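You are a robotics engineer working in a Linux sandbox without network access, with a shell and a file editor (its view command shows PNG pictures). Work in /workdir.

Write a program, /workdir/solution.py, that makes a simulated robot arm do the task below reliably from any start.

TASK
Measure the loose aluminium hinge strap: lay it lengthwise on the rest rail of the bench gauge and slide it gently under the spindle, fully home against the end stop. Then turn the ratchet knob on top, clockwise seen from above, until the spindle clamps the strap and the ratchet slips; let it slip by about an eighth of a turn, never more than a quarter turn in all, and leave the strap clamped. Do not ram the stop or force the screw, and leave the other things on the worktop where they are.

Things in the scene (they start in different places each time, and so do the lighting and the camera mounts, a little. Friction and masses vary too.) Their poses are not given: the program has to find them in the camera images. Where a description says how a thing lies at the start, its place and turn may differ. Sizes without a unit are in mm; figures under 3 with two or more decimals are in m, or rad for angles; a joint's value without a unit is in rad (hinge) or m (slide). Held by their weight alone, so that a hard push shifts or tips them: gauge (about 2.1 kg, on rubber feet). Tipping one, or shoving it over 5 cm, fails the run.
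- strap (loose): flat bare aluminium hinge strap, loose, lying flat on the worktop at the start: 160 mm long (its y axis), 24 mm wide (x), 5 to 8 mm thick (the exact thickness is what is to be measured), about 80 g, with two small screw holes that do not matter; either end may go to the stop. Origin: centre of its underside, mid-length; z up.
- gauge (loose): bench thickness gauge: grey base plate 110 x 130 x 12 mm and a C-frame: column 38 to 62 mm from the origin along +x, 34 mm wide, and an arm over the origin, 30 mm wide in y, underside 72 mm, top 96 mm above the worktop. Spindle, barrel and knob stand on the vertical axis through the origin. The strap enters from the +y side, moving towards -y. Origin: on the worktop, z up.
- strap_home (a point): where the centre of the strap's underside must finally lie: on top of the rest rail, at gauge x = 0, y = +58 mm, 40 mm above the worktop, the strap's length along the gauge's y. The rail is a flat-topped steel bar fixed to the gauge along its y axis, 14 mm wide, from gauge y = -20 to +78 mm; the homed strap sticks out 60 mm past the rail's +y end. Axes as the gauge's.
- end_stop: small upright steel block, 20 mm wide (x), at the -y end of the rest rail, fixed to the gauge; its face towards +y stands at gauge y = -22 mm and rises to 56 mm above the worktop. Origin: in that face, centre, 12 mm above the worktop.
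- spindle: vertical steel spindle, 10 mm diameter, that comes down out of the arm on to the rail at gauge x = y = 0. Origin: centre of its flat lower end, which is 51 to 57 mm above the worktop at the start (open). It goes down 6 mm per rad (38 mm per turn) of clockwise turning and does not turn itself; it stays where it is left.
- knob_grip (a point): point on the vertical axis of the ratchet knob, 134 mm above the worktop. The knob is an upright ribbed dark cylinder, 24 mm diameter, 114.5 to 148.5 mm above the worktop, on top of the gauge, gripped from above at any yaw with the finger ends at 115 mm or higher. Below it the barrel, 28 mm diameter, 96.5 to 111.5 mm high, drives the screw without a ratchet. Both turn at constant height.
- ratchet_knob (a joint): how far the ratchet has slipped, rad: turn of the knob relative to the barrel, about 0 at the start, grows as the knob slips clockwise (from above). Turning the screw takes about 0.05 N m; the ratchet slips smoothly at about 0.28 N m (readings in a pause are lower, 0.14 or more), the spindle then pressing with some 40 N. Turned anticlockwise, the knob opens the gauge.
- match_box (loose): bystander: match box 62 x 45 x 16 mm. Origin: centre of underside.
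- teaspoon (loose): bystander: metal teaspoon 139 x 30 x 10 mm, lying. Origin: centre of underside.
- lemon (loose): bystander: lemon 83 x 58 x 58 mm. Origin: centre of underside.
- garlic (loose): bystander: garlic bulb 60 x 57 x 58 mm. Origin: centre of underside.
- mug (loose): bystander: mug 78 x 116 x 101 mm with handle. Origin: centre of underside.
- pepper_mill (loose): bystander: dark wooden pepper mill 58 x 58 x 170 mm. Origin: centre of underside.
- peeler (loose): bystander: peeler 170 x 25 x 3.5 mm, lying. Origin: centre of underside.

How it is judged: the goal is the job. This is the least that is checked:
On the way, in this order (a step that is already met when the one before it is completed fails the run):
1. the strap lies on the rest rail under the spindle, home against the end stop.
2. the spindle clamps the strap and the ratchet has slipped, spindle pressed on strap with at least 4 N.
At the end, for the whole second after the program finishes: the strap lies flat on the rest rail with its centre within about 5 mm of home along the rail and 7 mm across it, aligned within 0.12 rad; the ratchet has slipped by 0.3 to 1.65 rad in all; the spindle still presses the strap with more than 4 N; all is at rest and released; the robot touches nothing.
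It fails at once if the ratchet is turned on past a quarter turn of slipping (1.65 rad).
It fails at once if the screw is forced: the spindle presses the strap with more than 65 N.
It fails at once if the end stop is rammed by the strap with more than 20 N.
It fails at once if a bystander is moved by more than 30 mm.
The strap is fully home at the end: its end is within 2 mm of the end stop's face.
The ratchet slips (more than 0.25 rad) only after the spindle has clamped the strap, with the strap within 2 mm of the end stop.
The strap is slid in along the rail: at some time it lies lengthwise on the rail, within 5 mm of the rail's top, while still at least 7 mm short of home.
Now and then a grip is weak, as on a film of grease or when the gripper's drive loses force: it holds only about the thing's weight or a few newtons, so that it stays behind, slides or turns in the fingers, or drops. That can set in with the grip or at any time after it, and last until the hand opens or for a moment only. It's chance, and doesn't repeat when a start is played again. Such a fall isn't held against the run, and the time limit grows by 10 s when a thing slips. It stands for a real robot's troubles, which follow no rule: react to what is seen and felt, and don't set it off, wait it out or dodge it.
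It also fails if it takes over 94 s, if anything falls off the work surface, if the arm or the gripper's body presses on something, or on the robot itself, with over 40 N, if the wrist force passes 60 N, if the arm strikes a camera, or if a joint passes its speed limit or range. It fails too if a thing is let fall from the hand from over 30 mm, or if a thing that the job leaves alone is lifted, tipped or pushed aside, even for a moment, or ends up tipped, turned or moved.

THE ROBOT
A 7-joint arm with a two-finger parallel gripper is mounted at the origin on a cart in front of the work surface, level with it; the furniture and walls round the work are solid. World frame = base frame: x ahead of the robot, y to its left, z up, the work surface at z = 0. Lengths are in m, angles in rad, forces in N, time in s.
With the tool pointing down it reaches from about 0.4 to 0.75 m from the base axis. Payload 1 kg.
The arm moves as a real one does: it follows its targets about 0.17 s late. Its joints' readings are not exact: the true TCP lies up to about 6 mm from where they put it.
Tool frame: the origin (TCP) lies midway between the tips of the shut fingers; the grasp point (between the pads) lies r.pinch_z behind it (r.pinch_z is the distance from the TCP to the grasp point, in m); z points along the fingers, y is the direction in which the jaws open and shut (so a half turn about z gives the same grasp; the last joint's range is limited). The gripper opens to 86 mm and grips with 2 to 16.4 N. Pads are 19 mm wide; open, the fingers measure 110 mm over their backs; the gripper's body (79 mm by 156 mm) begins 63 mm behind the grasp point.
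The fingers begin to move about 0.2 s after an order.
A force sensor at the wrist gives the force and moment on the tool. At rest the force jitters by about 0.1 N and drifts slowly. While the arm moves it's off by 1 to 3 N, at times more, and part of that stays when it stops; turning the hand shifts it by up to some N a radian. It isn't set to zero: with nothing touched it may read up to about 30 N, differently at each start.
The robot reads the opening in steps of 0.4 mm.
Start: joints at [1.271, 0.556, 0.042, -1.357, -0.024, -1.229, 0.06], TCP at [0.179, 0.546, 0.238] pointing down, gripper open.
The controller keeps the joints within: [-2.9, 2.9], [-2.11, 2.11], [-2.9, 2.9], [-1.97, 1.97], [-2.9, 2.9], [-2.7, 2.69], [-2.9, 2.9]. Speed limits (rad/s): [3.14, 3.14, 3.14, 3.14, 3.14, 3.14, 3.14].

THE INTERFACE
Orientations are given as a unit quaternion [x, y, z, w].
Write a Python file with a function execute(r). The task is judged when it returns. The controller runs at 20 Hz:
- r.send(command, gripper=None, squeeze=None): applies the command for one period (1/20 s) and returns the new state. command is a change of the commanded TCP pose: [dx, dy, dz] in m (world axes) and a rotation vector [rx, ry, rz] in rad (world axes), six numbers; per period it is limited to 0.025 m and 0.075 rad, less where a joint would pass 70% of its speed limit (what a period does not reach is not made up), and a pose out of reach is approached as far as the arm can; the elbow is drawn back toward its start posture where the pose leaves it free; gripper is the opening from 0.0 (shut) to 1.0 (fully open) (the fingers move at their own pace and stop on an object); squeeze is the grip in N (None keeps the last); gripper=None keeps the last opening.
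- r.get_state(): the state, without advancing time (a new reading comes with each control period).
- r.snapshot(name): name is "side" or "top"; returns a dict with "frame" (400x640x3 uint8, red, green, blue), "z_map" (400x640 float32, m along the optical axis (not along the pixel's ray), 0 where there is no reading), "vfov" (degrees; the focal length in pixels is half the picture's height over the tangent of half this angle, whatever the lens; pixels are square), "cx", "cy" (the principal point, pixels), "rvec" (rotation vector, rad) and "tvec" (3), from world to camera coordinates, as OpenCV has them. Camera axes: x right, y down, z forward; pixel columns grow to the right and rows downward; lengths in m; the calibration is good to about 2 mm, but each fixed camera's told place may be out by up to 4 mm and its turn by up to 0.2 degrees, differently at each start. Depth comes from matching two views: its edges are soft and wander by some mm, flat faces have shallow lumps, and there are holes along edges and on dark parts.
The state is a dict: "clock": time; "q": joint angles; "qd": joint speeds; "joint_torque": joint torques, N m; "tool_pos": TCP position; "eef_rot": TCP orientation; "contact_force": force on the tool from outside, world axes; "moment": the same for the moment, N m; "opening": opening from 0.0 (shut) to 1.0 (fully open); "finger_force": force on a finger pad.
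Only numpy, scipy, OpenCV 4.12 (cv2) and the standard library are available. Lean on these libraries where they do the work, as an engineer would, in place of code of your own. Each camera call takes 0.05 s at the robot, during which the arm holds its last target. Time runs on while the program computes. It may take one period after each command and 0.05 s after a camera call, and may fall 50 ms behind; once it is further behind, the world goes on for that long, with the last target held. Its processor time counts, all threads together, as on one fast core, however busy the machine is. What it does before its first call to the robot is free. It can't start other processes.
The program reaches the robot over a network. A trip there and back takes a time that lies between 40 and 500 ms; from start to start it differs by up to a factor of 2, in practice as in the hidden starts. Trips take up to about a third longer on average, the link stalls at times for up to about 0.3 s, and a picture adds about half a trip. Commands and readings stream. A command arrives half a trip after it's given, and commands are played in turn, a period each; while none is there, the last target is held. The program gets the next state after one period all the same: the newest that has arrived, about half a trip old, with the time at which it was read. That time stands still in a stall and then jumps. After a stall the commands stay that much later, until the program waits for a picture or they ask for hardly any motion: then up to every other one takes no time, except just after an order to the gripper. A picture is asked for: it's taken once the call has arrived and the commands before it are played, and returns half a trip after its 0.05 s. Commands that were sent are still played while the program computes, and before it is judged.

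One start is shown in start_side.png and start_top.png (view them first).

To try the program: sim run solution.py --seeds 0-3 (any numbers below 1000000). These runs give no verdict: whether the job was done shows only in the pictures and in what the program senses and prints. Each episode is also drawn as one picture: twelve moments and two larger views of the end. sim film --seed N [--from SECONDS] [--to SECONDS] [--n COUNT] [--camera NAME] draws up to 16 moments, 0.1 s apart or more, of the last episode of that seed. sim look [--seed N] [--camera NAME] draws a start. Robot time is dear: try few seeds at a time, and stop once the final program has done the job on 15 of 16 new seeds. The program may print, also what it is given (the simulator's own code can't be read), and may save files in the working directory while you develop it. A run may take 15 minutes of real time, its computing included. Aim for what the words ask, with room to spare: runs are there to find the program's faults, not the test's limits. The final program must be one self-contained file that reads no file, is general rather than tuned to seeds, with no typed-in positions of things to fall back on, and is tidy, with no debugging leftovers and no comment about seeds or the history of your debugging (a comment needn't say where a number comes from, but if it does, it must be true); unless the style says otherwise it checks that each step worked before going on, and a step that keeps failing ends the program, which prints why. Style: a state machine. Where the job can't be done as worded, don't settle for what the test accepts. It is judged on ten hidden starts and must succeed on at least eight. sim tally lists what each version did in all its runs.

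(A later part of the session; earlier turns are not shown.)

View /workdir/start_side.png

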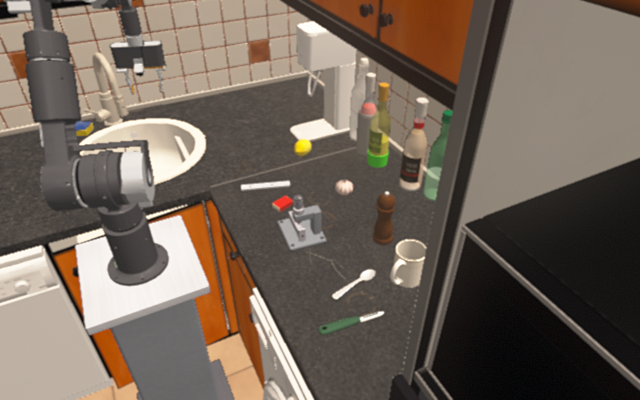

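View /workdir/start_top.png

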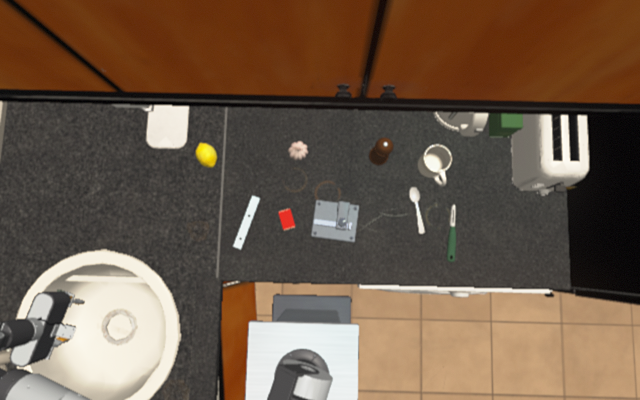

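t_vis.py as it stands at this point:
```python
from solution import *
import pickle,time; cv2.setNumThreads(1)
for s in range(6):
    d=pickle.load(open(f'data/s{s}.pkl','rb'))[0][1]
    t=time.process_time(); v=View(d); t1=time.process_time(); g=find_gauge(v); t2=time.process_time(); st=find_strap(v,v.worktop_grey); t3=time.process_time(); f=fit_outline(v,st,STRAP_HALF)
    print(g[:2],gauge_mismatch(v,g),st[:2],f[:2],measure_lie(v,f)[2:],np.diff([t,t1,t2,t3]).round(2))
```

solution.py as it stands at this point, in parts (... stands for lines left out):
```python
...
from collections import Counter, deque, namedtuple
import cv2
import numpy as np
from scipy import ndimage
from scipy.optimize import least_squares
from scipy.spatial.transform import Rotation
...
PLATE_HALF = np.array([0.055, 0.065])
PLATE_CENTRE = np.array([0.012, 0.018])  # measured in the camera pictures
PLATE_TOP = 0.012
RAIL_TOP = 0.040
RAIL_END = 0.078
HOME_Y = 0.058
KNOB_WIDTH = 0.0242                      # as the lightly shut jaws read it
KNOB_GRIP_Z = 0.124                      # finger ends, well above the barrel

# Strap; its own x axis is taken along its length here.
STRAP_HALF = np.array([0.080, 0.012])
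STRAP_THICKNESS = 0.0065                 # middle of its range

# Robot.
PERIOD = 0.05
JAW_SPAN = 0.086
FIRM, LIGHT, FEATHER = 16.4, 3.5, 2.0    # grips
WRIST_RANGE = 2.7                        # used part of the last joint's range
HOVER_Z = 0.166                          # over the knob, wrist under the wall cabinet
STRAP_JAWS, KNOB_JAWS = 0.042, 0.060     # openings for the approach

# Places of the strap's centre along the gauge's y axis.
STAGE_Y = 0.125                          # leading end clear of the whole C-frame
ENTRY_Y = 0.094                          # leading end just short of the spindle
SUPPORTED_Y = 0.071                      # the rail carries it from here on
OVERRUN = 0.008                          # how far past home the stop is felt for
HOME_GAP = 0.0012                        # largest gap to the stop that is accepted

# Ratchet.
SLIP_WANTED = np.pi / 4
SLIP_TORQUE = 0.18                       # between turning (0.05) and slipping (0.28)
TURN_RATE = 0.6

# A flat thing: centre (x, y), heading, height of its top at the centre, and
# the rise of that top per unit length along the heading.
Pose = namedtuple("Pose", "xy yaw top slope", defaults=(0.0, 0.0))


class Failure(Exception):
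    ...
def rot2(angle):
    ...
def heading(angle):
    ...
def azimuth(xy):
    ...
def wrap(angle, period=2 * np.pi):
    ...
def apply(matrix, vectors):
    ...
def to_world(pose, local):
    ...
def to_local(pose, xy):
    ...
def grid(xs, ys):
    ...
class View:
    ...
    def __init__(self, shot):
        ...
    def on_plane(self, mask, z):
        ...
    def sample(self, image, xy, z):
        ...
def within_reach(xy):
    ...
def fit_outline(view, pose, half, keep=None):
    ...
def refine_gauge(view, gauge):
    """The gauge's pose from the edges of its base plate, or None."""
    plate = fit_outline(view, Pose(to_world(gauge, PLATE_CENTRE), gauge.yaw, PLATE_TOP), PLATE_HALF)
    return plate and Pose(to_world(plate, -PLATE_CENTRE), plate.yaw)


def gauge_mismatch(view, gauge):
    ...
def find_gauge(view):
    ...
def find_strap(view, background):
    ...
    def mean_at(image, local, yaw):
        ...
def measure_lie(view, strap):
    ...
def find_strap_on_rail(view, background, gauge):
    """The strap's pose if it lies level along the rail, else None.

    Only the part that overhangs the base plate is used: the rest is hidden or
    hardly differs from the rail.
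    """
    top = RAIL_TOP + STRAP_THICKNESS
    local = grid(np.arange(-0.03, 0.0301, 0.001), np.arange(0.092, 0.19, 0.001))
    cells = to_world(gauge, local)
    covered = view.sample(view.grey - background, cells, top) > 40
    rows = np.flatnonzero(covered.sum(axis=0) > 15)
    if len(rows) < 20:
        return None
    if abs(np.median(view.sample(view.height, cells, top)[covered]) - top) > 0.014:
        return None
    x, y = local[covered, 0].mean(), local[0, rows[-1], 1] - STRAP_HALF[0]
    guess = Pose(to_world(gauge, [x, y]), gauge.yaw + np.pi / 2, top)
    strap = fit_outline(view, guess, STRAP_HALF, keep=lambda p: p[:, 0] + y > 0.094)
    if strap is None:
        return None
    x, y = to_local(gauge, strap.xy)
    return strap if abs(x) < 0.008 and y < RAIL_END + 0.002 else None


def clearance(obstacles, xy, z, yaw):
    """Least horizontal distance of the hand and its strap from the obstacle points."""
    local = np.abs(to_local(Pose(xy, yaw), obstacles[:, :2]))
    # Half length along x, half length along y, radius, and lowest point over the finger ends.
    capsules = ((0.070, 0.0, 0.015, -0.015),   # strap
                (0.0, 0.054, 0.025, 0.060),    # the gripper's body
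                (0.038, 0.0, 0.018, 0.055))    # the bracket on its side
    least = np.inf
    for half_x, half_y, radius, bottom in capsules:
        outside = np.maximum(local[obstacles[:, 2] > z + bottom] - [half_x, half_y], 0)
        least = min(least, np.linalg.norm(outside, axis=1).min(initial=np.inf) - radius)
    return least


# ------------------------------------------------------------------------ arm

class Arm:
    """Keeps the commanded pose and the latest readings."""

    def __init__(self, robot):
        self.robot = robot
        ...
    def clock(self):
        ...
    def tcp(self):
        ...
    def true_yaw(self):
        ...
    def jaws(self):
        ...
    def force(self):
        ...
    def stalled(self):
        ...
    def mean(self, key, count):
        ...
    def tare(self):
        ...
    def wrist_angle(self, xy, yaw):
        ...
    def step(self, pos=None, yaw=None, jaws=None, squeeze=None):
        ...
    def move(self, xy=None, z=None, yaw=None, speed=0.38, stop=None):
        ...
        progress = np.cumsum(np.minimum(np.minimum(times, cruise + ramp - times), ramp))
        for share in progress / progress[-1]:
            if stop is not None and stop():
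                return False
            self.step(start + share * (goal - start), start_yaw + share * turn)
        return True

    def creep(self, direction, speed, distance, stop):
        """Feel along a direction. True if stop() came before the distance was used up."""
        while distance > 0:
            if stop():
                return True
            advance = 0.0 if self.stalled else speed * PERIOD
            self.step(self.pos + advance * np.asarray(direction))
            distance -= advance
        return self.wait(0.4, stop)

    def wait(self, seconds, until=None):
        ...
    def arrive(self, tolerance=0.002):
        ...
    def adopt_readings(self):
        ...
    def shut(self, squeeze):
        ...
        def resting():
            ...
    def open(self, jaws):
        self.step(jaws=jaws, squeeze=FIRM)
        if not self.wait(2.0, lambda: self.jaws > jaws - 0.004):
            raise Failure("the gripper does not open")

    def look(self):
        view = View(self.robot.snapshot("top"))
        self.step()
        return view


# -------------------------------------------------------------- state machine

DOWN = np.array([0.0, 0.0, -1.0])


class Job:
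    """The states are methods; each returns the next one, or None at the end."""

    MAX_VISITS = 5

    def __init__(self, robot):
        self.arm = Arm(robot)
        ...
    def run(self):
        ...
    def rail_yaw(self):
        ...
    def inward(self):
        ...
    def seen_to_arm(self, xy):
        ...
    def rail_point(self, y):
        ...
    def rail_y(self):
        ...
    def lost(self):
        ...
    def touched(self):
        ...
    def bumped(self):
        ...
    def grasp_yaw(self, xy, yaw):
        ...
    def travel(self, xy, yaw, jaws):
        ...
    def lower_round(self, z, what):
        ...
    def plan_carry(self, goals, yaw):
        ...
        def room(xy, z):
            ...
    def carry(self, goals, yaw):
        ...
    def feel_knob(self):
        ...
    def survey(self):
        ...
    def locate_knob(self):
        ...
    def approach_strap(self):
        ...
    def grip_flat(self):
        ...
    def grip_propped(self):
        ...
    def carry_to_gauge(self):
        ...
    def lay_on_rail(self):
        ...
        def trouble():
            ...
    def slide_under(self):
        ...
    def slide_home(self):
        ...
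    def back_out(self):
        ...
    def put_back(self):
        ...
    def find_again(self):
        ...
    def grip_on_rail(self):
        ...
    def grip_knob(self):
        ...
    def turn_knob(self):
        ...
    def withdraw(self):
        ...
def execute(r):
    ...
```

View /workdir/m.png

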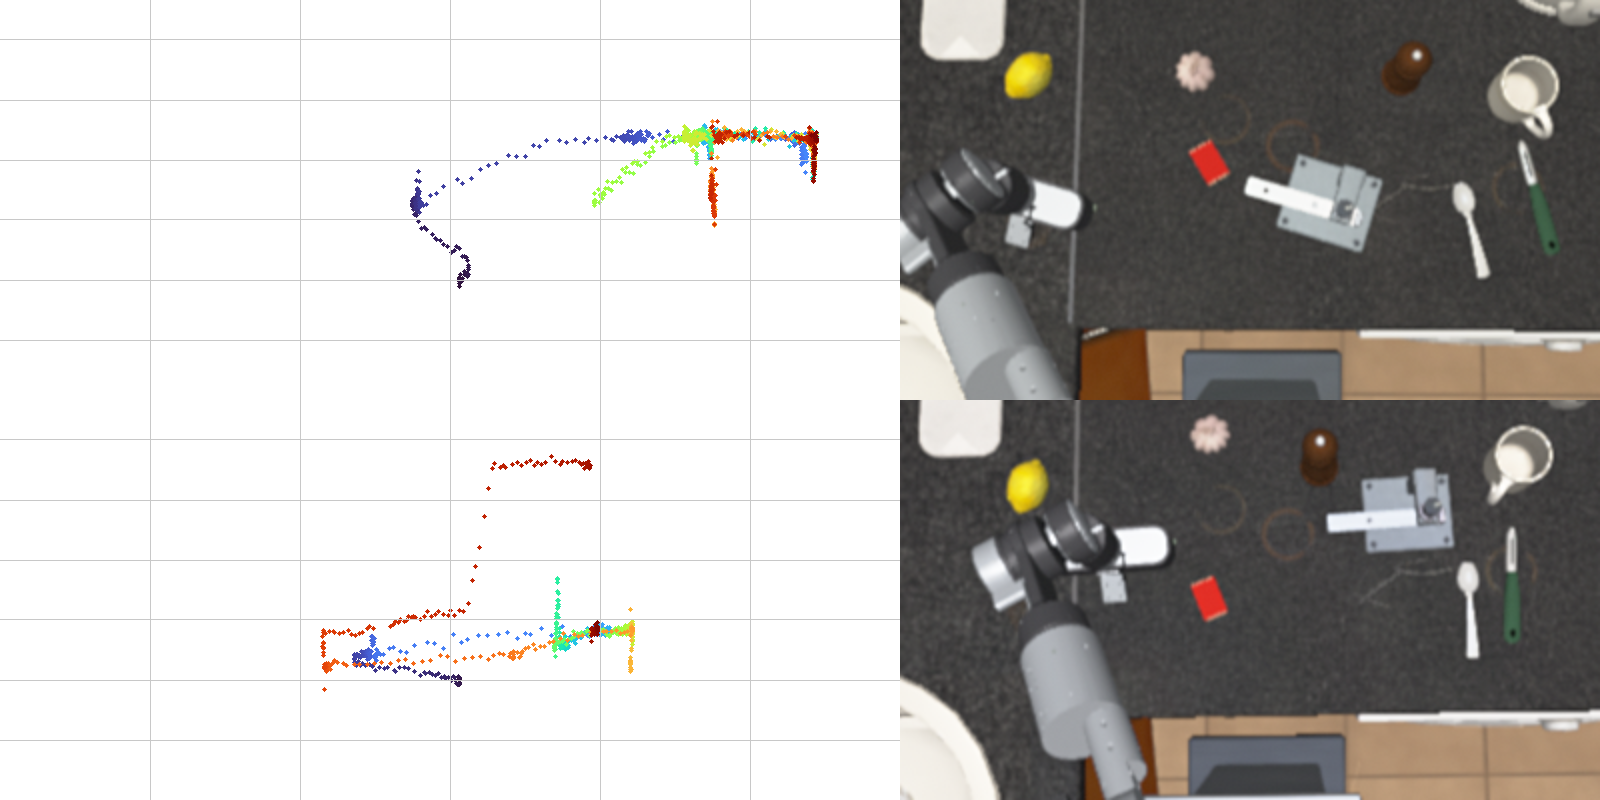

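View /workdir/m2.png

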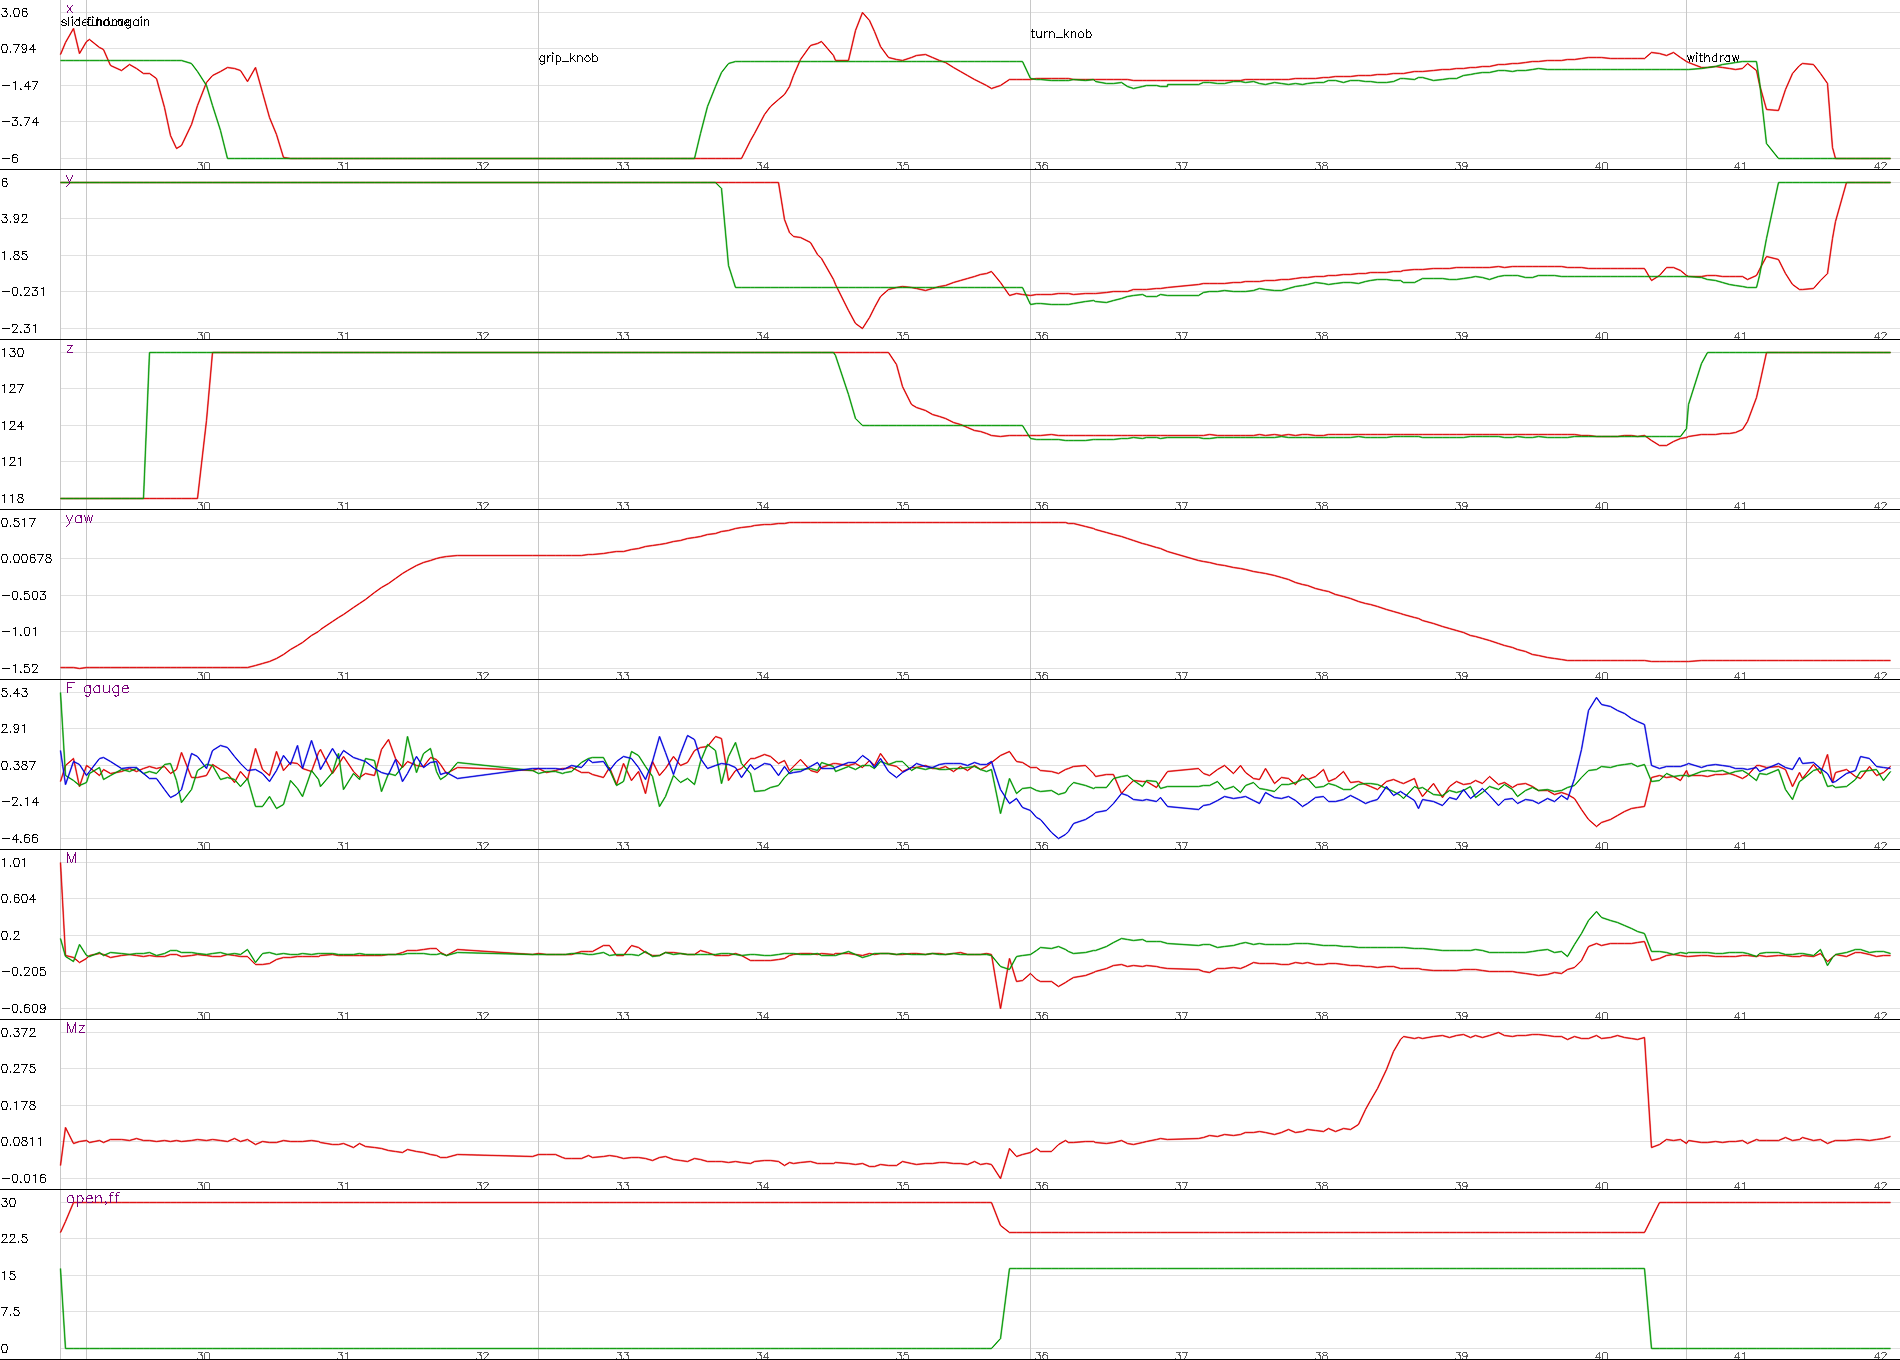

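```bash
cd /workdir; cat > t2.py <<'E'
from solution import *
import pickle
for fn in ('data/r_54744.pkl','data/r_56616.pkl'):
    L,sh,o=pickle.load(open(fn,'rb')); v0=View(sh[0][1]); v=View(sh[1][1]); G=Pose(*o['seen']); top=.0465
    local = grid(np.arange(-0.03, 0.0301, 0.001), np.arange(0.092, 0.19, 0.001)); cells=to_world(G,local)
    c=v.sample(v.grey-v0.grey,cells,top)>40; print(c.sum(0)); H=v.sample(v.height,cells,top); print(np.median(H[c]),(H[30,::5]*1e3).round(),(H[::4,15]*1e3).round())
    print(refine_gauge(v,G),G); s=find_strap_on_rail(v,v0.grey,G); print(s)
    s=fit_outline(v,Pose(to_world(G,[0,.058]),G.yaw+np.pi/2,top),STRAP_HALF,keep=lambda p:p[:,0]+.058>.094); print(s and to_local(G,s.xy))
E
python3 t2.py
```

```text
[30 30 30 31 30 30 30 30 30 30 30 30 31 31 31 30 30 30 30 30 30 30 30 30
 30 30 30 30 30 30 30 30 30 30 30 30 30 30 30 30 30 31 31 31 30 29 29 27
 25 21  6  0  0  0  0  0  0  0  0  0  0  0  0  0  0  0  0  0  0  0  0  0
  0  0  0  0  0  0  0  0  0  0  0  0  0  0  0  0  0  0  0  0  0  0  0  0
  0  0]
0.031519596 [45. 44. 43. 39. 39. 42. 45. 47. 45. 30. 13.  5.  2.  1.  2.  3.  8. 10.
 12. 13.] [-8. -6. -4.  0.  7. 23. 38. 40. 38. 37. 21.  6. -2. -5. -4. -5.]
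Pose(xy=array([ 0.4317769, -0.1271041]), yaw=np.float64(-0.2949401272778884), top=0.0, slope=0.0) Pose(xy=array([ 0.4317556, -0.1281105]), yaw=np.float64(-0.29038153395756516), top=0.0, slope=0.0)
None
[-3.02763025e-05  5.86713738e-02]
[30 30 30 30 30 29 29 30 30 30 30 30 31 31 31 31 31 30 30 30 30 30 31 31
 31 31 31 31 31 30 30 30 30 30 30 30 30 30 30 30 30 30 30 30 29 29 28 26
 23  8  0  0  0  0  0  0  0  0  0  0  0  0  0  0  0  0  0  0  0  0  0  0
  0  0  0  0  0  0  0  0  0  0  0  0  0  0  0  0  0  0  0  0  0  0  0  0
  0  0]
0.033416763 [42. 41. 42. 42. 40. 38. 39. 35. 27.  3.  0. -3. -4. -2. -2. -2. -1. -3.
 -3. -4.] [ 1.  0.  2. 12. 32. 43. 44. 43. 40. 33. 22.  3. -0. -2. -3. -2.]
Pose(xy=array([ 0.54692356, -0.25988999]), yaw=np.float64(0.050716706286805746), top=0.0, slope=0.0) Pose(xy=array([ 0.54689901, -0.25987972]), yaw=np.float64(0.04988587461304093), top=0.0, slope=0.0)
Pose(xy=array([ 0.54460045, -0.20176594]), yaw=np.float64(1.6334920679679659), top=0.0465, slope=0.0)
[0.00054018 0.0581655 ]
```

```bash
cd /workdir; python3 - <<'E'
s=open('solution.py').read()
def rep(a,b):
    global s
    assert s.count(a)==1,(s.count(a),a); s=s.replace(a,b)
rep("STAGE_Y = 0.125 ","STAGE_Y = 0.106 ")
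rep("""SLIP_TORQUE = 0.18                       # between turning (0.05) and slipping (0.28)
TURN_RATE = 0.6
""","""SCREW_TORQUE, SLIP_TORQUE = 0.05, 0.28   # N m
TORQUE_DRIFT = 0.3                       # N m per rad by which the sensor's zero may move
FREE_TURN = 2.3                          # more than the widest gap needs to close
TURN_RATE = 0.6                          # rad/s
""")
rep("""    plate = fit_outline(view, Pose(to_world(gauge, PLATE_CENTRE), gauge.yaw, PLATE_TOP), PLATE_HALF)
""","""    def never_hidden(points):
        x, y = (points + PLATE_CENTRE).T
        return (np.abs(x) > 0.025) & ((x < 0) | (np.abs(y) > 0.03)) | (y < -0.04)

    plate = Pose(to_world(gauge, PLATE_CENTRE), gauge.yaw, PLATE_TOP)
    plate = fit_outline(view, plate, PLATE_HALF, keep=never_hidden)
""")
rep("""    if abs(np.median(view.sample(view.height, cells, top)[covered]) - top) > 0.014:
        return None
""","""    crest = ndimage.binary_erosion(covered, np.ones((19, 19)))  # depth sags towards the edges
    if not crest.any() or abs(np.median(view.sample(view.height, cells, top)[crest]) - top) > 0.014:
        return None
""")
a=s.index("def clearance("); b=s.index("# ------------------------------------------------------------------------ arm")
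s=s[:a]+'''def clearance(obstacles, shapes, xy, z, yaw):
    """Least horizontal distance from the obstacle points to shapes that go with the hand."""
    local = np.abs(to_local(Pose(xy, yaw), obstacles[:, :2]))
    least = np.inf
    for half_x, half_y, radius, bottom in shapes:
        outside = np.maximum(local[obstacles[:, 2] > z + bottom] - [half_x, half_y], 0)
        least = min(least, np.linalg.norm(outside, axis=1).min(initial=np.inf) - radius)
    return least


def finger_room(view, strap, along):
    """How far the strap's top stands above what lies where the fingers would come down."""
    top = strap.top + strap.slope * along
    sides = (grid(along + np.linspace(-0.01, 0.01, 5), sign * np.linspace(0.022, 0.030, 3)) for sign in (-1, 1))
    return top - max(np.median(view.sample(view.height, to_world(strap, side), top)) for side in sides)


'''+s[b:]
rep("""STRAP_JAWS, KNOB_JAWS = 0.042, 0.060     # openings for the approach
""","""STRAP_JAWS, KNOB_JAWS = 0.042, 0.060     # openings for the approach

# Rounded boxes: half length along the tool's x and y, radius, underside over the finger ends.
HAND = ((0.0, 0.054, 0.025, 0.060),      # the gripper's body
        (0.038, 0.0, 0.018, 0.055))      # the bracket on its side
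LOADED_HAND = HAND + ((0.070, 0.0, 0.014, -0.012),)
""")
a=s.index("    def creep("); b=s.index("    def wait(")
s=s[:a]+'''    def creep(self, direction, speed, distance, stop, linger=0.5, rise=None):
        """Feel along a direction. True if stop() came before the distance was used up.

        It lingers at the end for the late readings. rise() adds to the height on the way.
        """
        point = self.pos
        while distance > 0:
            if stop():
                return True
            advance = 0.0 if self.stalled else speed * PERIOD
            point, distance = point + advance * direction, distance - advance
            self.step(point if rise is None else point - rise() * DOWN)
        return self.wait(linger, stop)

'''+s[b:]
rep("self.step(jaws=jaws, squeeze=FIRM)","self.step(jaws=jaws)")
rep("DOWN = np.array([0.0, 0.0, -1.0])\n\n\n","")
rep("PERIOD = 0.05\n","PERIOD = 0.05\nDOWN = np.array([0.0, 0.0, -1.0])\n")
a=s.index("# -------------------------------------------------------------- state machine")
s=s[:a]+'''class Ratchet:
    """Tells from the moment about the vertical how far the ratchet slips in one grip.

    The sensor's zero wanders as the hand turns, but far more slowly than the
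    torque steps up when the spindle clamps, or down when the fingers slide.
    """

    def __init__(self, moment, yaw):
        self.zero, self.yaw = moment, yaw
        self.clamped = False
        self.slip = 0.0
        self.free_turn = 0.0

    def update(self, moment, yaw):
        turned, self.yaw = self.yaw - yaw, yaw
        torque = moment - self.zero
        self.clamped = torque > SCREW_TORQUE + 0.10
        limit = TORQUE_DRIFT * max(turned, 0.0)
        self.zero += np.clip(torque - (SLIP_TORQUE if self.clamped else SCREW_TORQUE), -limit, limit)
        if torque > SLIP_TORQUE - 0.06:
            self.slip += turned
        else:
            self.free_turn += turned


# -------------------------------------------------------------- state machine

class Job:
    """The states are methods; each returns the next one, or None at the end."""

    MAX_VISITS = 6

    def __init__(self, robot):
        self.arm = Arm(robot)
        self.gauge = None          # its pose as the arm knows it
        self.gauge_seen = None     # its pose as the camera sees it
        self.strap = None          # as the camera last saw it
        self.grip_along = 0.0      # where to grip it, from its centre
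        self.free_spot = None      # where the strap lay at the start
        self.background = None     # grey picture without strap and arm
        self.obstacles = None      # points of all that stands on the worktop, as seen
        self.worktop_z = 0.0       # height at which the finger ends touch the worktop
        self.grip_height = 0.0     # of the finger ends over the held strap's underside
        self.grip_y = HOME_Y       # where along the rail the hand is when the strap is home
        self.ratchet = None        # of the present grip on the knob
        self.slip = 0.0            # of the ratchet in the finished grips

    def run(self):
        state, visits = self.survey, Counter()
        try:
            while state is not None:
                visits[state.__name__] += 1
                if visits[state.__name__] > self.MAX_VISITS:
                    raise Failure(f"step '{state.__name__}' keeps failing")
                print(f"{self.arm.clock:5.1f} s  {state.__name__}")
                state = state()
        except Failure as failure:
            print(f"Stopped: {failure}.")
        else:
            print(f"Done: the strap is clamped and the ratchet slipped by {self.slip:.2f} rad.")

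    # ---- geometry

    @property
    def rail_yaw(self):
        """Jaws across the rail, the hand's bracket turned away from the knob."""
        return self.gauge.yaw - np.pi / 2

    @property
    def inward(self):
        return np.r_[heading(self.rail_yaw), 0.0]

    @property
    def camera_error(self):
        """Add this to a place the camera sees to get the place for the arm."""
        return self.gauge.xy - self.gauge_seen.xy

    def rail_point(self, y):
        return to_world(self.gauge, [0.0, y])

    def hand_y(self):
        return to_local(self.gauge, self.arm.pos[:2])[1]

    def grasp_yaw(self, xy, yaw):
        """Of the two yaws that grasp a strap, the reachable one nearer to the rail's."""
        options = [y for y in yaw + np.pi * np.arange(-3, 3) if abs(self.arm.wrist_angle(xy, y)) < WRIST_RANGE]
        return min(options, key=lambda y: abs(y - self.rail_yaw))

    def choose_grip(self, view):
        """The place along a fallen strap, nearest its centre, with room for fingers and hand."""
        def room(along):
            xy = to_world(self.strap, [along, 0.0])
            z = self.strap.top + self.strap.slope * along - 0.012
            return (min(clearance(self.obstacles, HAND, xy, z, self.strap.yaw) - 0.005, 0.0)
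                    + min(finger_room(view, self.strap, along) + 0.002, 0.0))

        return max((0.0, 0.02, -0.02, 0.04, -0.04, 0.06, -0.06), key=room)

    def plan_carry(self, goals, yaw):
        """The first of the goals, and the lowest height, that leave room round the bystanders."""
        arm = self.arm
        lowest, wanted = RAIL_TOP + 0.016, 0.015
        in_gauge = np.abs(to_local(self.gauge_seen, self.obstacles[:, :2]) - PLATE_CENTRE) < PLATE_HALF + 0.01
        bystanders = self.obstacles[~in_gauge.all(axis=1)]

        def room(xy, z, yaw):
            return min(clearance(bystanders, LOADED_HAND, xy - self.camera_error, z, yaw), wanted)

        def room_on_way(xy, z):
            return min(room(arm.pos[:2] + s * (xy - arm.pos[:2]), z, arm.yaw + s * (yaw - arm.yaw))
                       for s in np.linspace(0.05, 1, 20))

        heights = (lowest, 0.085, HOVER_Z) if self.hand_y() > STAGE_Y - 0.02 else (HOVER_Z,)
        xy, z = max(((xy, z) for z in heights for xy in goals),
                    key=lambda plan: room_on_way(*plan) + room(plan[0], lowest, yaw))
        if room_on_way(xy, z) < 0.0:
            raise Failure("there is no clear way to carry the strap")
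        return xy, self.worktop_z + z

    # ---- what is felt

    def lost(self):
        return abs(self.arm.jaws - 2 * STRAP_HALF[1]) > 0.004

    def touched(self):
        return self.arm.state["finger_force"] > 0.05 or self.arm.force[2] > 2.5

    def bumped(self):
        return np.linalg.norm(self.arm.force) > 7.0

    def resisted(self):
        """More force against the slide than the rail's friction explains."""
        force = self.arm.force
        return -force @ self.inward > 2.5 + 0.4 * max(force[2], 0.0)

    # ---- motions

    def travel(self, xy, yaw, jaws):
        """Take the empty hand to a place, above everything."""
        self.arm.step(jaws=jaws)
        if self.arm.pos[2] < HOVER_Z - 0.001:
            self.arm.move(z=HOVER_Z)
        self.arm.move(xy, HOVER_Z, yaw)
        self.arm.arrive(0.015)

    def clear_view(self):
        """Swing the arm out of the camera's way, past the hand's present place and the gauge."""
        aside = max(azimuth(self.arm.pos), azimuth(self.rail_point(STAGE_Y))) + 0.55
        self.travel(0.5 * heading(min(aside, 1.25)), self.gauge.yaw, STRAP_JAWS)

    def lower_round(self, z):
        """Lower the open hand round something. If it strikes anything it rises again: False."""
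        arm = self.arm
        arm.tare()
        if arm.pos[2] > z + 0.05:
            arm.move(z=z + 0.025, speed=0.25, stop=self.bumped)
        if arm.move(z=z, speed=0.06, stop=self.bumped):
            arm.wait(1.2, lambda: self.bumped() or arm.tcp[2] < z + 0.002)
        if self.bumped():
            print("The hand met something on its way down.")
            arm.move(z=HOVER_Z)
            return False
        return True

    def carry(self, goals, yaw, headroom=0.0):
        """Carry the strap to one of the goals. False if it was lost on the way."""
        xy, z = self.plan_carry(goals, yaw)
        return (self.arm.move(z=z + headroom, speed=0.15, stop=self.lost)
                and self.arm.move(xy, yaw=yaw, speed=0.25, stop=self.lost))

    def slide(self, to_y, speed, linger):
        """Slide the strap along the rail, easing off as the rail presses back. True if stopped."""
        arm = self.arm
        return arm.creep(self.inward, speed, self.hand_y() - to_y, lambda: self.lost() or self.resisted(),
                         linger, rise=lambda: np.clip(0.00012 * (arm.force[2] - 1.0), 0.0, 0.001))

    def feel_knob(self):
        """Pinch the knob to find its centre along the jaws. Returns the correction, inf on a miss."""
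        arm = self.arm
        arm.tare()
        excess = arm.shut(FEATHER) - KNOB_WIDTH
        # With one finger touching, the knob lies half the excess towards that finger.
        across = heading(arm.yaw + np.pi / 2)
        side = np.sign(arm.force[:2] @ across)
        correction = (arm.tcp[:2] - self.gauge.xy) @ across + side * max(excess, 0.0) / 2
        arm.open(KNOB_JAWS)
        if not -0.004 < excess < 0.030:
            return np.inf
        self.gauge = self.gauge._replace(xy=self.gauge.xy + correction * across)
        return abs(correction)

    # ---- states: finding things

    def survey(self):
        if self.gauge is not None:
            self.clear_view()
        view = self.arm.look()
        gauge, strap = find_gauge(view), find_strap(view, view.worktop_grey)
        strap = strap and fit_outline(view, strap, STRAP_HALF)
        if gauge is None or strap is None:
            print(f"The {'gauge' if gauge is None else 'strap'} is not to be seen.")
            return self.survey
        self.gauge = self.gauge_seen = gauge
        self.strap = self.free_spot = strap
        on_strap = np.all(np.abs(to_local(strap, view.points[..., :2])) < STRAP_HALF + 0.008, axis=-1)
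        self.background = np.where(on_strap, view.worktop_grey, view.grey).astype(np.float32)
        standing = view.in_reach & (view.height > 0.025) & (view.height < 0.2) & (view.points[..., 1] < 0.42)
        self.obstacles = view.points[ndimage.binary_opening(standing, np.ones((3, 3)))]
        return self.locate_knob

    def locate_knob(self):
        """Pinch the knob along and across the rail, which places the gauge for the arm."""
        arm = self.arm
        self.travel(self.gauge.xy, self.gauge.yaw, KNOB_JAWS)
        if not self.lower_round(KNOB_GRIP_Z + 0.003):
            return self.survey
        arm.adopt_readings()
        along = self.feel_knob()
        arm.move(self.gauge.xy, yaw=self.rail_yaw)
        arm.arrive(0.003)
        across = self.feel_knob()
        if np.isinf(along) and np.isinf(across):
            print("The knob is not where the camera saw it.")
            return self.survey
        # After a large correction across, the first pinch had met the pads' edges only.
        return self.approach_strap if np.isfinite(along) and across < 0.009 else self.locate_knob

    def inspect(self):
        """See where the strap is, after it was let go of or lost."""
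        self.arm.open(STRAP_JAWS)
        self.clear_view()
        view = self.arm.look()
        gauge = refine_gauge(view, self.gauge_seen)
        if gauge is not None and np.linalg.norm(gauge.xy - self.gauge_seen.xy) > 0.001:
            self.gauge, self.gauge_seen = Pose(gauge.xy + self.camera_error, gauge.yaw), gauge

        strap = find_strap_on_rail(view, self.background, self.gauge_seen)
        if strap is not None:
            self.strap = strap
            x, y = to_local(self.gauge_seen, strap.xy)
            skew = wrap(strap.yaw - self.rail_yaw, np.pi)
            print(f"On the rail: {1e3 * (y - HOME_Y):.1f} mm from the stop, "
                  f"{1e3 * x:.1f} mm off its middle, {skew:.3f} rad askew.")
            home = y - HOME_Y < HOME_GAP and abs(x) < 0.004 and abs(skew) < 0.06
            return self.grip_knob if home else self.grip_on_rail

        strap = find_strap(view, self.background)
        if strap is None:
            print("The strap is not to be seen.")
            return self.inspect
        lie = measure_lie(view, strap)
        if lie.top > STRAP_THICKNESS + 0.005 or abs(lie.slope) > 0.09:
            strap = lie
        self.strap = fit_outline(view, strap, STRAP_HALF) or strap
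        self.grip_along = self.choose_grip(view)
        return self.approach_strap

    # ---- states: the strap

    def approach_strap(self):
        strap = self.strap
        xy = to_world(strap, [self.grip_along, 0.0]) + self.camera_error
        self.travel(xy, self.grasp_yaw(xy, strap.yaw), STRAP_JAWS)
        flat = strap.slope == 0.0 and self.grip_along == 0.0
        top = self.worktop_z + strap.top + strap.slope * self.grip_along
        if not self.lower_round(top + (0.002 if flat else 0.008)):
            return self.inspect
        return self.grip_flat if flat else self.grip_fallen

    def grip_flat(self):
        """Grip the strap at its centre, with the finger ends on the worktop."""
        arm = self.arm
        arm.tare()
        if not arm.creep(DOWN, 0.005, arm.pos[2] - self.worktop_z + 0.008, self.touched):
            print("The worktop is not felt beside the strap.")
            return self.inspect
        touch_z = arm.tcp[2]
        arm.adopt_readings()
        arm.step(np.r_[arm.pos[:2], touch_z + 0.001])
        arm.shut(FIRM)
        if self.lost():
            return self.inspect
        self.worktop_z, self.grip_height, self.grip_y = touch_z, max(arm.tcp[2] - touch_z, 0.0), HOME_Y
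        return self.carry_to_gauge

    def carry_to_gauge(self):
        goals = [to_world(self.gauge, [x, STAGE_Y]) for x in (0.0, -0.03, -0.06)]
        return self.lay_on_rail if self.carry(goals, self.rail_yaw) else self.inspect

    def lay_on_rail(self):
        """Bring the leading end up to the spindle and lower the strap until the rail is felt."""
        arm = self.arm
        level = self.worktop_z + RAIL_TOP + self.grip_height

        def trouble():
            return self.lost() or self.bumped()

        def landed():
            return self.lost() or arm.force[2] > 0.9

        arm.tare()
        if not (arm.move(z=level + 0.014, speed=0.15, stop=trouble)
                and arm.move(self.rail_point(ENTRY_Y), level + 0.007, speed=0.08, stop=trouble)):
            return self.back_out
        arm.arrive()
        arm.wait(0.15)
        arm.tare()
        felt = (arm.creep(DOWN, 0.006, 0.005, landed, linger=0.0)
                or arm.creep(DOWN, 0.002, 0.005, landed))
        if self.lost() or not felt:
            return self.back_out
        arm.step(np.r_[arm.pos[:2], arm.tcp[2] + 0.0005])
        return self.slide_under

    def slide_under(self):
        """Slide the strap under the spindle, until the rail can carry it."""
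        return self.back_out if self.slide(SUPPORTED_Y, 0.012, linger=0.2) else self.slide_home

    def slide_home(self):
        """Slide on to the stop, in a grip so light that it gives before the stop is rammed."""
        arm = self.arm
        arm.step(jaws=0.0, squeeze=LIGHT)
        if self.slide(self.grip_y - OVERRUN, 0.006, linger=0.5):
            arm.step(np.r_[arm.tcp[:2], arm.pos[2]])
        return self.inspect

    # ---- states: putting things right

    def grip_on_rail(self):
        """Take hold of a strap that lies on the rail, but short of home or askew."""
        behind = 0.012
        y = to_local(self.gauge_seen, self.strap.xy)[1]
        self.travel(self.rail_point(y + behind), self.rail_yaw, STRAP_JAWS)
        if not self.lower_round(self.worktop_z + RAIL_TOP - 0.003):
            return self.inspect
        self.arm.wait(0.3)
        self.arm.tare()
        self.arm.shut(LIGHT)
        self.grip_y = HOME_Y + behind
        return self.inspect if self.lost() else self.slide_home

    def grip_fallen(self):
        """Grip a strap that lies on or against something, and draw it out from under the C-frame."""
        arm, strap = self.arm, self.strap
        arm.tare()
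        deepest = self.worktop_z + strap.top + strap.slope * self.grip_along - STRAP_THICKNESS - 0.008
        if arm.creep(DOWN, 0.008, arm.pos[2] - deepest, self.touched):
            arm.step(np.r_[arm.pos[:2], arm.tcp[2] + 0.002])
        arm.shut(FIRM)
        if self.lost():
            return self.inspect
        spine = to_local(self.gauge_seen, to_world(strap, np.outer(np.linspace(-1, 1, 17), [STRAP_HALF[0], 0.0])))
        under_frame = spine[(spine[:, 0] > -0.035) & (spine[:, 0] < 0.08), 1]
        way_out = STAGE_Y - STRAP_HALF[0] - under_frame.min(initial=np.inf)
        if way_out > 0:
            arm.move(arm.pos[:2] - way_out * self.inward[:2], arm.pos[2] + 0.003, speed=0.05, stop=self.lost)
        return self.put_back

    def back_out(self):
        """The strap is not as it should be in the hand: take it out of the gauge."""
        arm = self.arm
        if self.hand_y() < STAGE_Y and not self.lost():
            arm.move(self.rail_point(STAGE_Y + 0.005), arm.pos[2] + 0.002, speed=0.05, stop=self.lost)
        return self.inspect if self.lost() else self.put_back

    def put_back(self):
        """Set the strap down where it lay at the start; in a light grip it levels itself."""
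        arm = self.arm
        xy = self.free_spot.xy + self.camera_error
        if self.carry([xy], self.grasp_yaw(xy, self.free_spot.yaw), headroom=0.035):
            arm.move(z=self.worktop_z + 0.045, speed=0.15, stop=self.lost)
            arm.step(jaws=0.0, squeeze=LIGHT)
            arm.tare()
            arm.move(z=self.worktop_z + 0.006, speed=0.04, stop=lambda: self.lost() or self.bumped())
            arm.wait(0.6, self.bumped)
        return self.inspect

    # ---- states: the knob

    def grip_knob(self):
        """Grip the knob, with the wrist wound back for the clockwise turn."""
        arm = self.arm
        yaw = arm.wrist_angle(self.gauge.xy, 0.0) + 0.9
        if arm.pos[2] > HOVER_Z - 0.001:
            self.travel(self.gauge.xy, yaw, KNOB_JAWS)
            if not self.lower_round(self.worktop_z + KNOB_GRIP_Z):
                return self.inspect
        else:
            arm.move(self.gauge.xy, self.worktop_z + KNOB_GRIP_Z, yaw)
        arm.arrive()
        arm.tare()
        self.ratchet = Ratchet(arm.mean("moment", 3)[2], arm.true_yaw)
        if abs(arm.shut(FIRM) - KNOB_WIDTH) > 0.003:
            print("The jaws did not shut on the knob.")
            arm.open(KNOB_JAWS)
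            return self.grip_knob
        return self.turn_knob

    def turn_knob(self):
        """Turn clockwise until the ratchet has slipped enough, or a new grip is needed."""
        arm, ratchet = self.arm, self.ratchet
        centre = arm.pos
        give = np.array([0.0003, 0.0003, 0.0001])  # m/N: the hand floats on the knob
        last_turning = arm.clock
        while arm.clock < last_turning + 0.6:
            ratchet.update(arm.state["moment"][2], arm.true_yaw)
            under_way = arm.true_yaw - arm.yaw
            left = min(SLIP_WANTED - self.slip - ratchet.slip - under_way,
                       WRIST_RANGE - arm.wrist_angle(centre, arm.yaw),
                       np.inf if ratchet.clamped else FREE_TURN - ratchet.free_turn)
            if left > 0.005:
                last_turning = arm.clock
            advance = 0.0 if arm.stalled else np.clip(left, 0.0, TURN_RATE * PERIOD)
            arm.step(centre + np.clip(arm.tcp + give * arm.force - centre, -0.003, 0.003), arm.yaw - advance)
        return self.release_knob

    def release_knob(self):
        """Let go. The torque that vanishes shows whether it really was the ratchet that resisted."""
        arm, ratchet = self.arm, self.ratchet
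        held = arm.mean("moment", 3)[2]
        arm.open(KNOB_JAWS)
        arm.wait(0.15)
        if not ratchet.clamped or held - arm.mean("moment", 3)[2] > 0.08:
            self.slip += ratchet.slip
        return self.withdraw if self.slip > 0.75 * SLIP_WANTED else self.grip_knob

    def withdraw(self):
        arm = self.arm
        arm.move(self.gauge.xy, HOVER_Z, speed=0.15)
        arm.move(self.gauge.xy - 0.04 * heading(azimuth(self.gauge.xy)), HOVER_Z + 0.01)
        arm.arrive(0.003)
        return None


def execute(r):
    cv2.setNumThreads(1)
    Job(r).run()
'''
rep(" & (view.points[..., 1] < 0.42)","")
open('solution.py','w').write(s)
E
python3 t2.py | grep -v '^[ \[][ 0-9]* *$'; python3 t_vis.py | cut -c1-100;  cat solution.py harness.py > dev.py; sim run dev.py --seeds 0,12,13,38
```

```text
  0  0]
0.031519596 [45. 44. 43. 39. 39. 42. 45. 47. 45. 30. 13.  5.  2.  1.  2.  3.  8. 10.
 12. 13.] [-8. -6. -4.  0.  7. 23. 38. 40. 38. 37. 21.  6. -2. -5. -4. -5.]
Pose(xy=array([ 0.43172083, -0.12699917]), yaw=np.float64(-0.29639100588924816), top=0.0, slope=0.0) Pose(xy=array([ 0.4317556, -0.1281105]), yaw=np.float64(-0.29038153395756516), top=0.0, slope=0.0)
Pose(xy=array([ 0.44839396, -0.07183906]), yaw=np.float64(1.2837510112699904), top=0.0465, slope=0.0)
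[-3.02763025e-05  5.86713738e-02]
  0  0]
0.033416763 [42. 41. 42. 42. 40. 38. 39. 35. 27.  3.  0. -3. -4. -2. -2. -2. -1. -3.
 -3. -4.] [ 1.  0.  2. 12. 32. 43. 44. 43. 40. 33. 22.  3. -0. -2. -3. -2.]
Pose(xy=array([ 0.54687317, -0.2597511 ]), yaw=np.float64(0.049162491574173184), top=0.0, slope=0.0) Pose(xy=array([ 0.54689901, -0.25987972]), yaw=np.float64(0.04988587461304093), top=0.0, slope=0.0)
Pose(xy=array([ 0.54460045, -0.20176594]), yaw=np.float64(1.6334920679679659), top=0.0465, slope=0.0)
[0.00054018 0.0581655 ]
(array([ 0.43171765, -0.12793862]), np.float64(-0.29222260657520543)) 0.0024325467241661882 (array([
(array([ 0.4858057 , -0.03871493]), np.float64(0.26817411218403847)) 0.003228544549218247 (array([0.
(array([ 0.38753459, -0.26330805]), np.float64(-0.24567503050781578)) 0.004258164245103086 (array([0
(array([ 0.54686078, -0.25974136]), np.float64(0.048828475584963046)) 0.003277185130332199 (array([0
(array([ 0.4825434 , -0.17155495]), np.float64(-0.25322480752238025)) 0.003577511208398001 (array([0
(array([ 0.50738823, -0.17791837]), np.float64(-0.13013419564812076)) 0.0021668446213006965 (array([
seed 0: ran (43.65 s, 0.09 s of it while the program computed)
  peaks (forces smoothed over 0.04 s; joint_speed as a share of its limit): {'wrist_N': 8.58, 'joint_speed': 0.56}
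  printed:
      0.0 s  survey
      0.3 s  locate_knob
      9.2 s  approach_strap
     13.1 s  grip_flat
     16.0 s  carry_to_gauge
     17.9 s  lay_on_rail
     21.4 s  slide_under
     23.6 s  slide_home
     26.9 s  inspect
    On the rail: -0.4 mm from the stop, -0.3 mm off its middle, -0.000 rad askew.
     31.2 s  grip_knob
     35.5 s  turn_knob
     39.7 s  release_knob
     40.7 s  withdraw
    Done: the strap is clamped and the ratchet slipped by 0.76 rad.
    data/r_54744.pkl gauge [ 0.4298 -0.1325] -0.29 cam->arm mm [-2.  -4.5] z 1.2 h 0.0
seed 12: ran (43.35 s, 0.17 s of it while the program computed)
  peaks (forces smoothed over 0.04 s; joint_speed as a share of its limit): {'wrist_N': 8.97, 'joint_speed': 0.54}
  printed:
      0.0 s  survey
      0.4 s  locate_knob
      9.7 s  approach_strap
     14.0 s  grip_flat
     16.8 s  carry_to_gauge
     19.0 s  lay_on_rail
     22.9 s  slide_under
     25.1 s  slide_home
     27.9 s  inspect
    On the rail: -0.2 mm from the stop, -0.6 mm off its middle, -0.001 rad askew.
     32.0 s  grip_knob
     36.3 s  turn_knob
     39.1 s  release_knob
     40.1 s  withdraw
    Done: the strap is clamped and the ratchet slipped by 0.75 rad.
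    data/r_86111.pkl gauge [ 0.4927 -0.057 ] -0.19 cam->arm mm [ 1.4 -6.3] z 1.2 h 0.0
seed 13: ran (40.43 s, 0.26 s of it while the program computed)
  peaks (forces smoothed over 0.04 s; joint_speed as a share of its limit): {'wrist_N': 11.63, 'joint_speed': 0.55}
  printed:
      0.0 s  survey
      0.4 s  locate_knob
      8.7 s  approach_strap
     12.8 s  grip_flat
     15.7 s  carry_to_gauge
     17.8 s  lay_on_rail
     20.0 s  slide_under
     22.4 s  slide_home
     25.7 s  inspect
    On the rail: 0.4 mm from the stop, -1.3 mm off its middle, 0.005 rad askew.
     29.6 s  grip_knob
     33.1 s  turn_knob
     36.7 s  release_knob
     37.6 s  withdraw
    Done: the strap is clamped and the ratchet slipped by 0.78 rad.
    data/r_47081.pkl gauge [ 0.4559 -0.1079] -0.14 cam->arm mm [-5.5 -5.5] z 1.0 h 0.0
seed 38: ran (91.02 s, 0.46 s of it while the program computed)
  peaks (forces smoothed over 0.04 s; joint_speed as a share of its limit): {'wrist_N': 14.34, 'joint_speed': 0.39}
  printed:
      0.0 s  survey
      0.6 s  locate_knob
      9.7 s  approach_strap
     14.1 s  grip_flat
     17.0 s  carry_to_gauge
     19.1 s  lay_on_rail
     22.8 s  slide_under
     24.9 s  slide_home
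     27.9 s  inspect
    On the rail: -1.1 mm from the stop, 0.5 mm off its middle, 0.010 rad askew.
     31.8 s  grip_knob
     35.4 s  turn_knob
     40.2 s  release_knob
     41.0 s  grip_knob
     44.4 s  turn_knob
     49.3 s  release_knob
     50.2 s  grip_knob
     53.8 s  turn_knob
     58.9 s  release_knob
     59.8 s  grip_knob
     63.4 s  turn_knob
     68.7 s  release_knob
     69.7 s  grip_knob
     73.5 s  turn_knob
     78.5 s  release_knob
     79.5 s  grip_knob
     83.3 s  turn_knob
     88.3 s  release_knob
    Stopped: step 'grip_knob' keeps failing.
    data/r_56373.pkl gauge [ 0.5388 -0.271 ] 0.08 cam->arm mm [-0.6 -8.1] z 1.0 h 0.0
seed 0 drawn, picture: /workdir/pics/film_13_0.png
seed 12 drawn, picture: /workdir/pics/film_13_12.png
seed 13 drawn, picture: /workdir/pics/film_13_13.png
seed 38 drawn, picture: /workdir/pics/film_13_38.png
4 run
```

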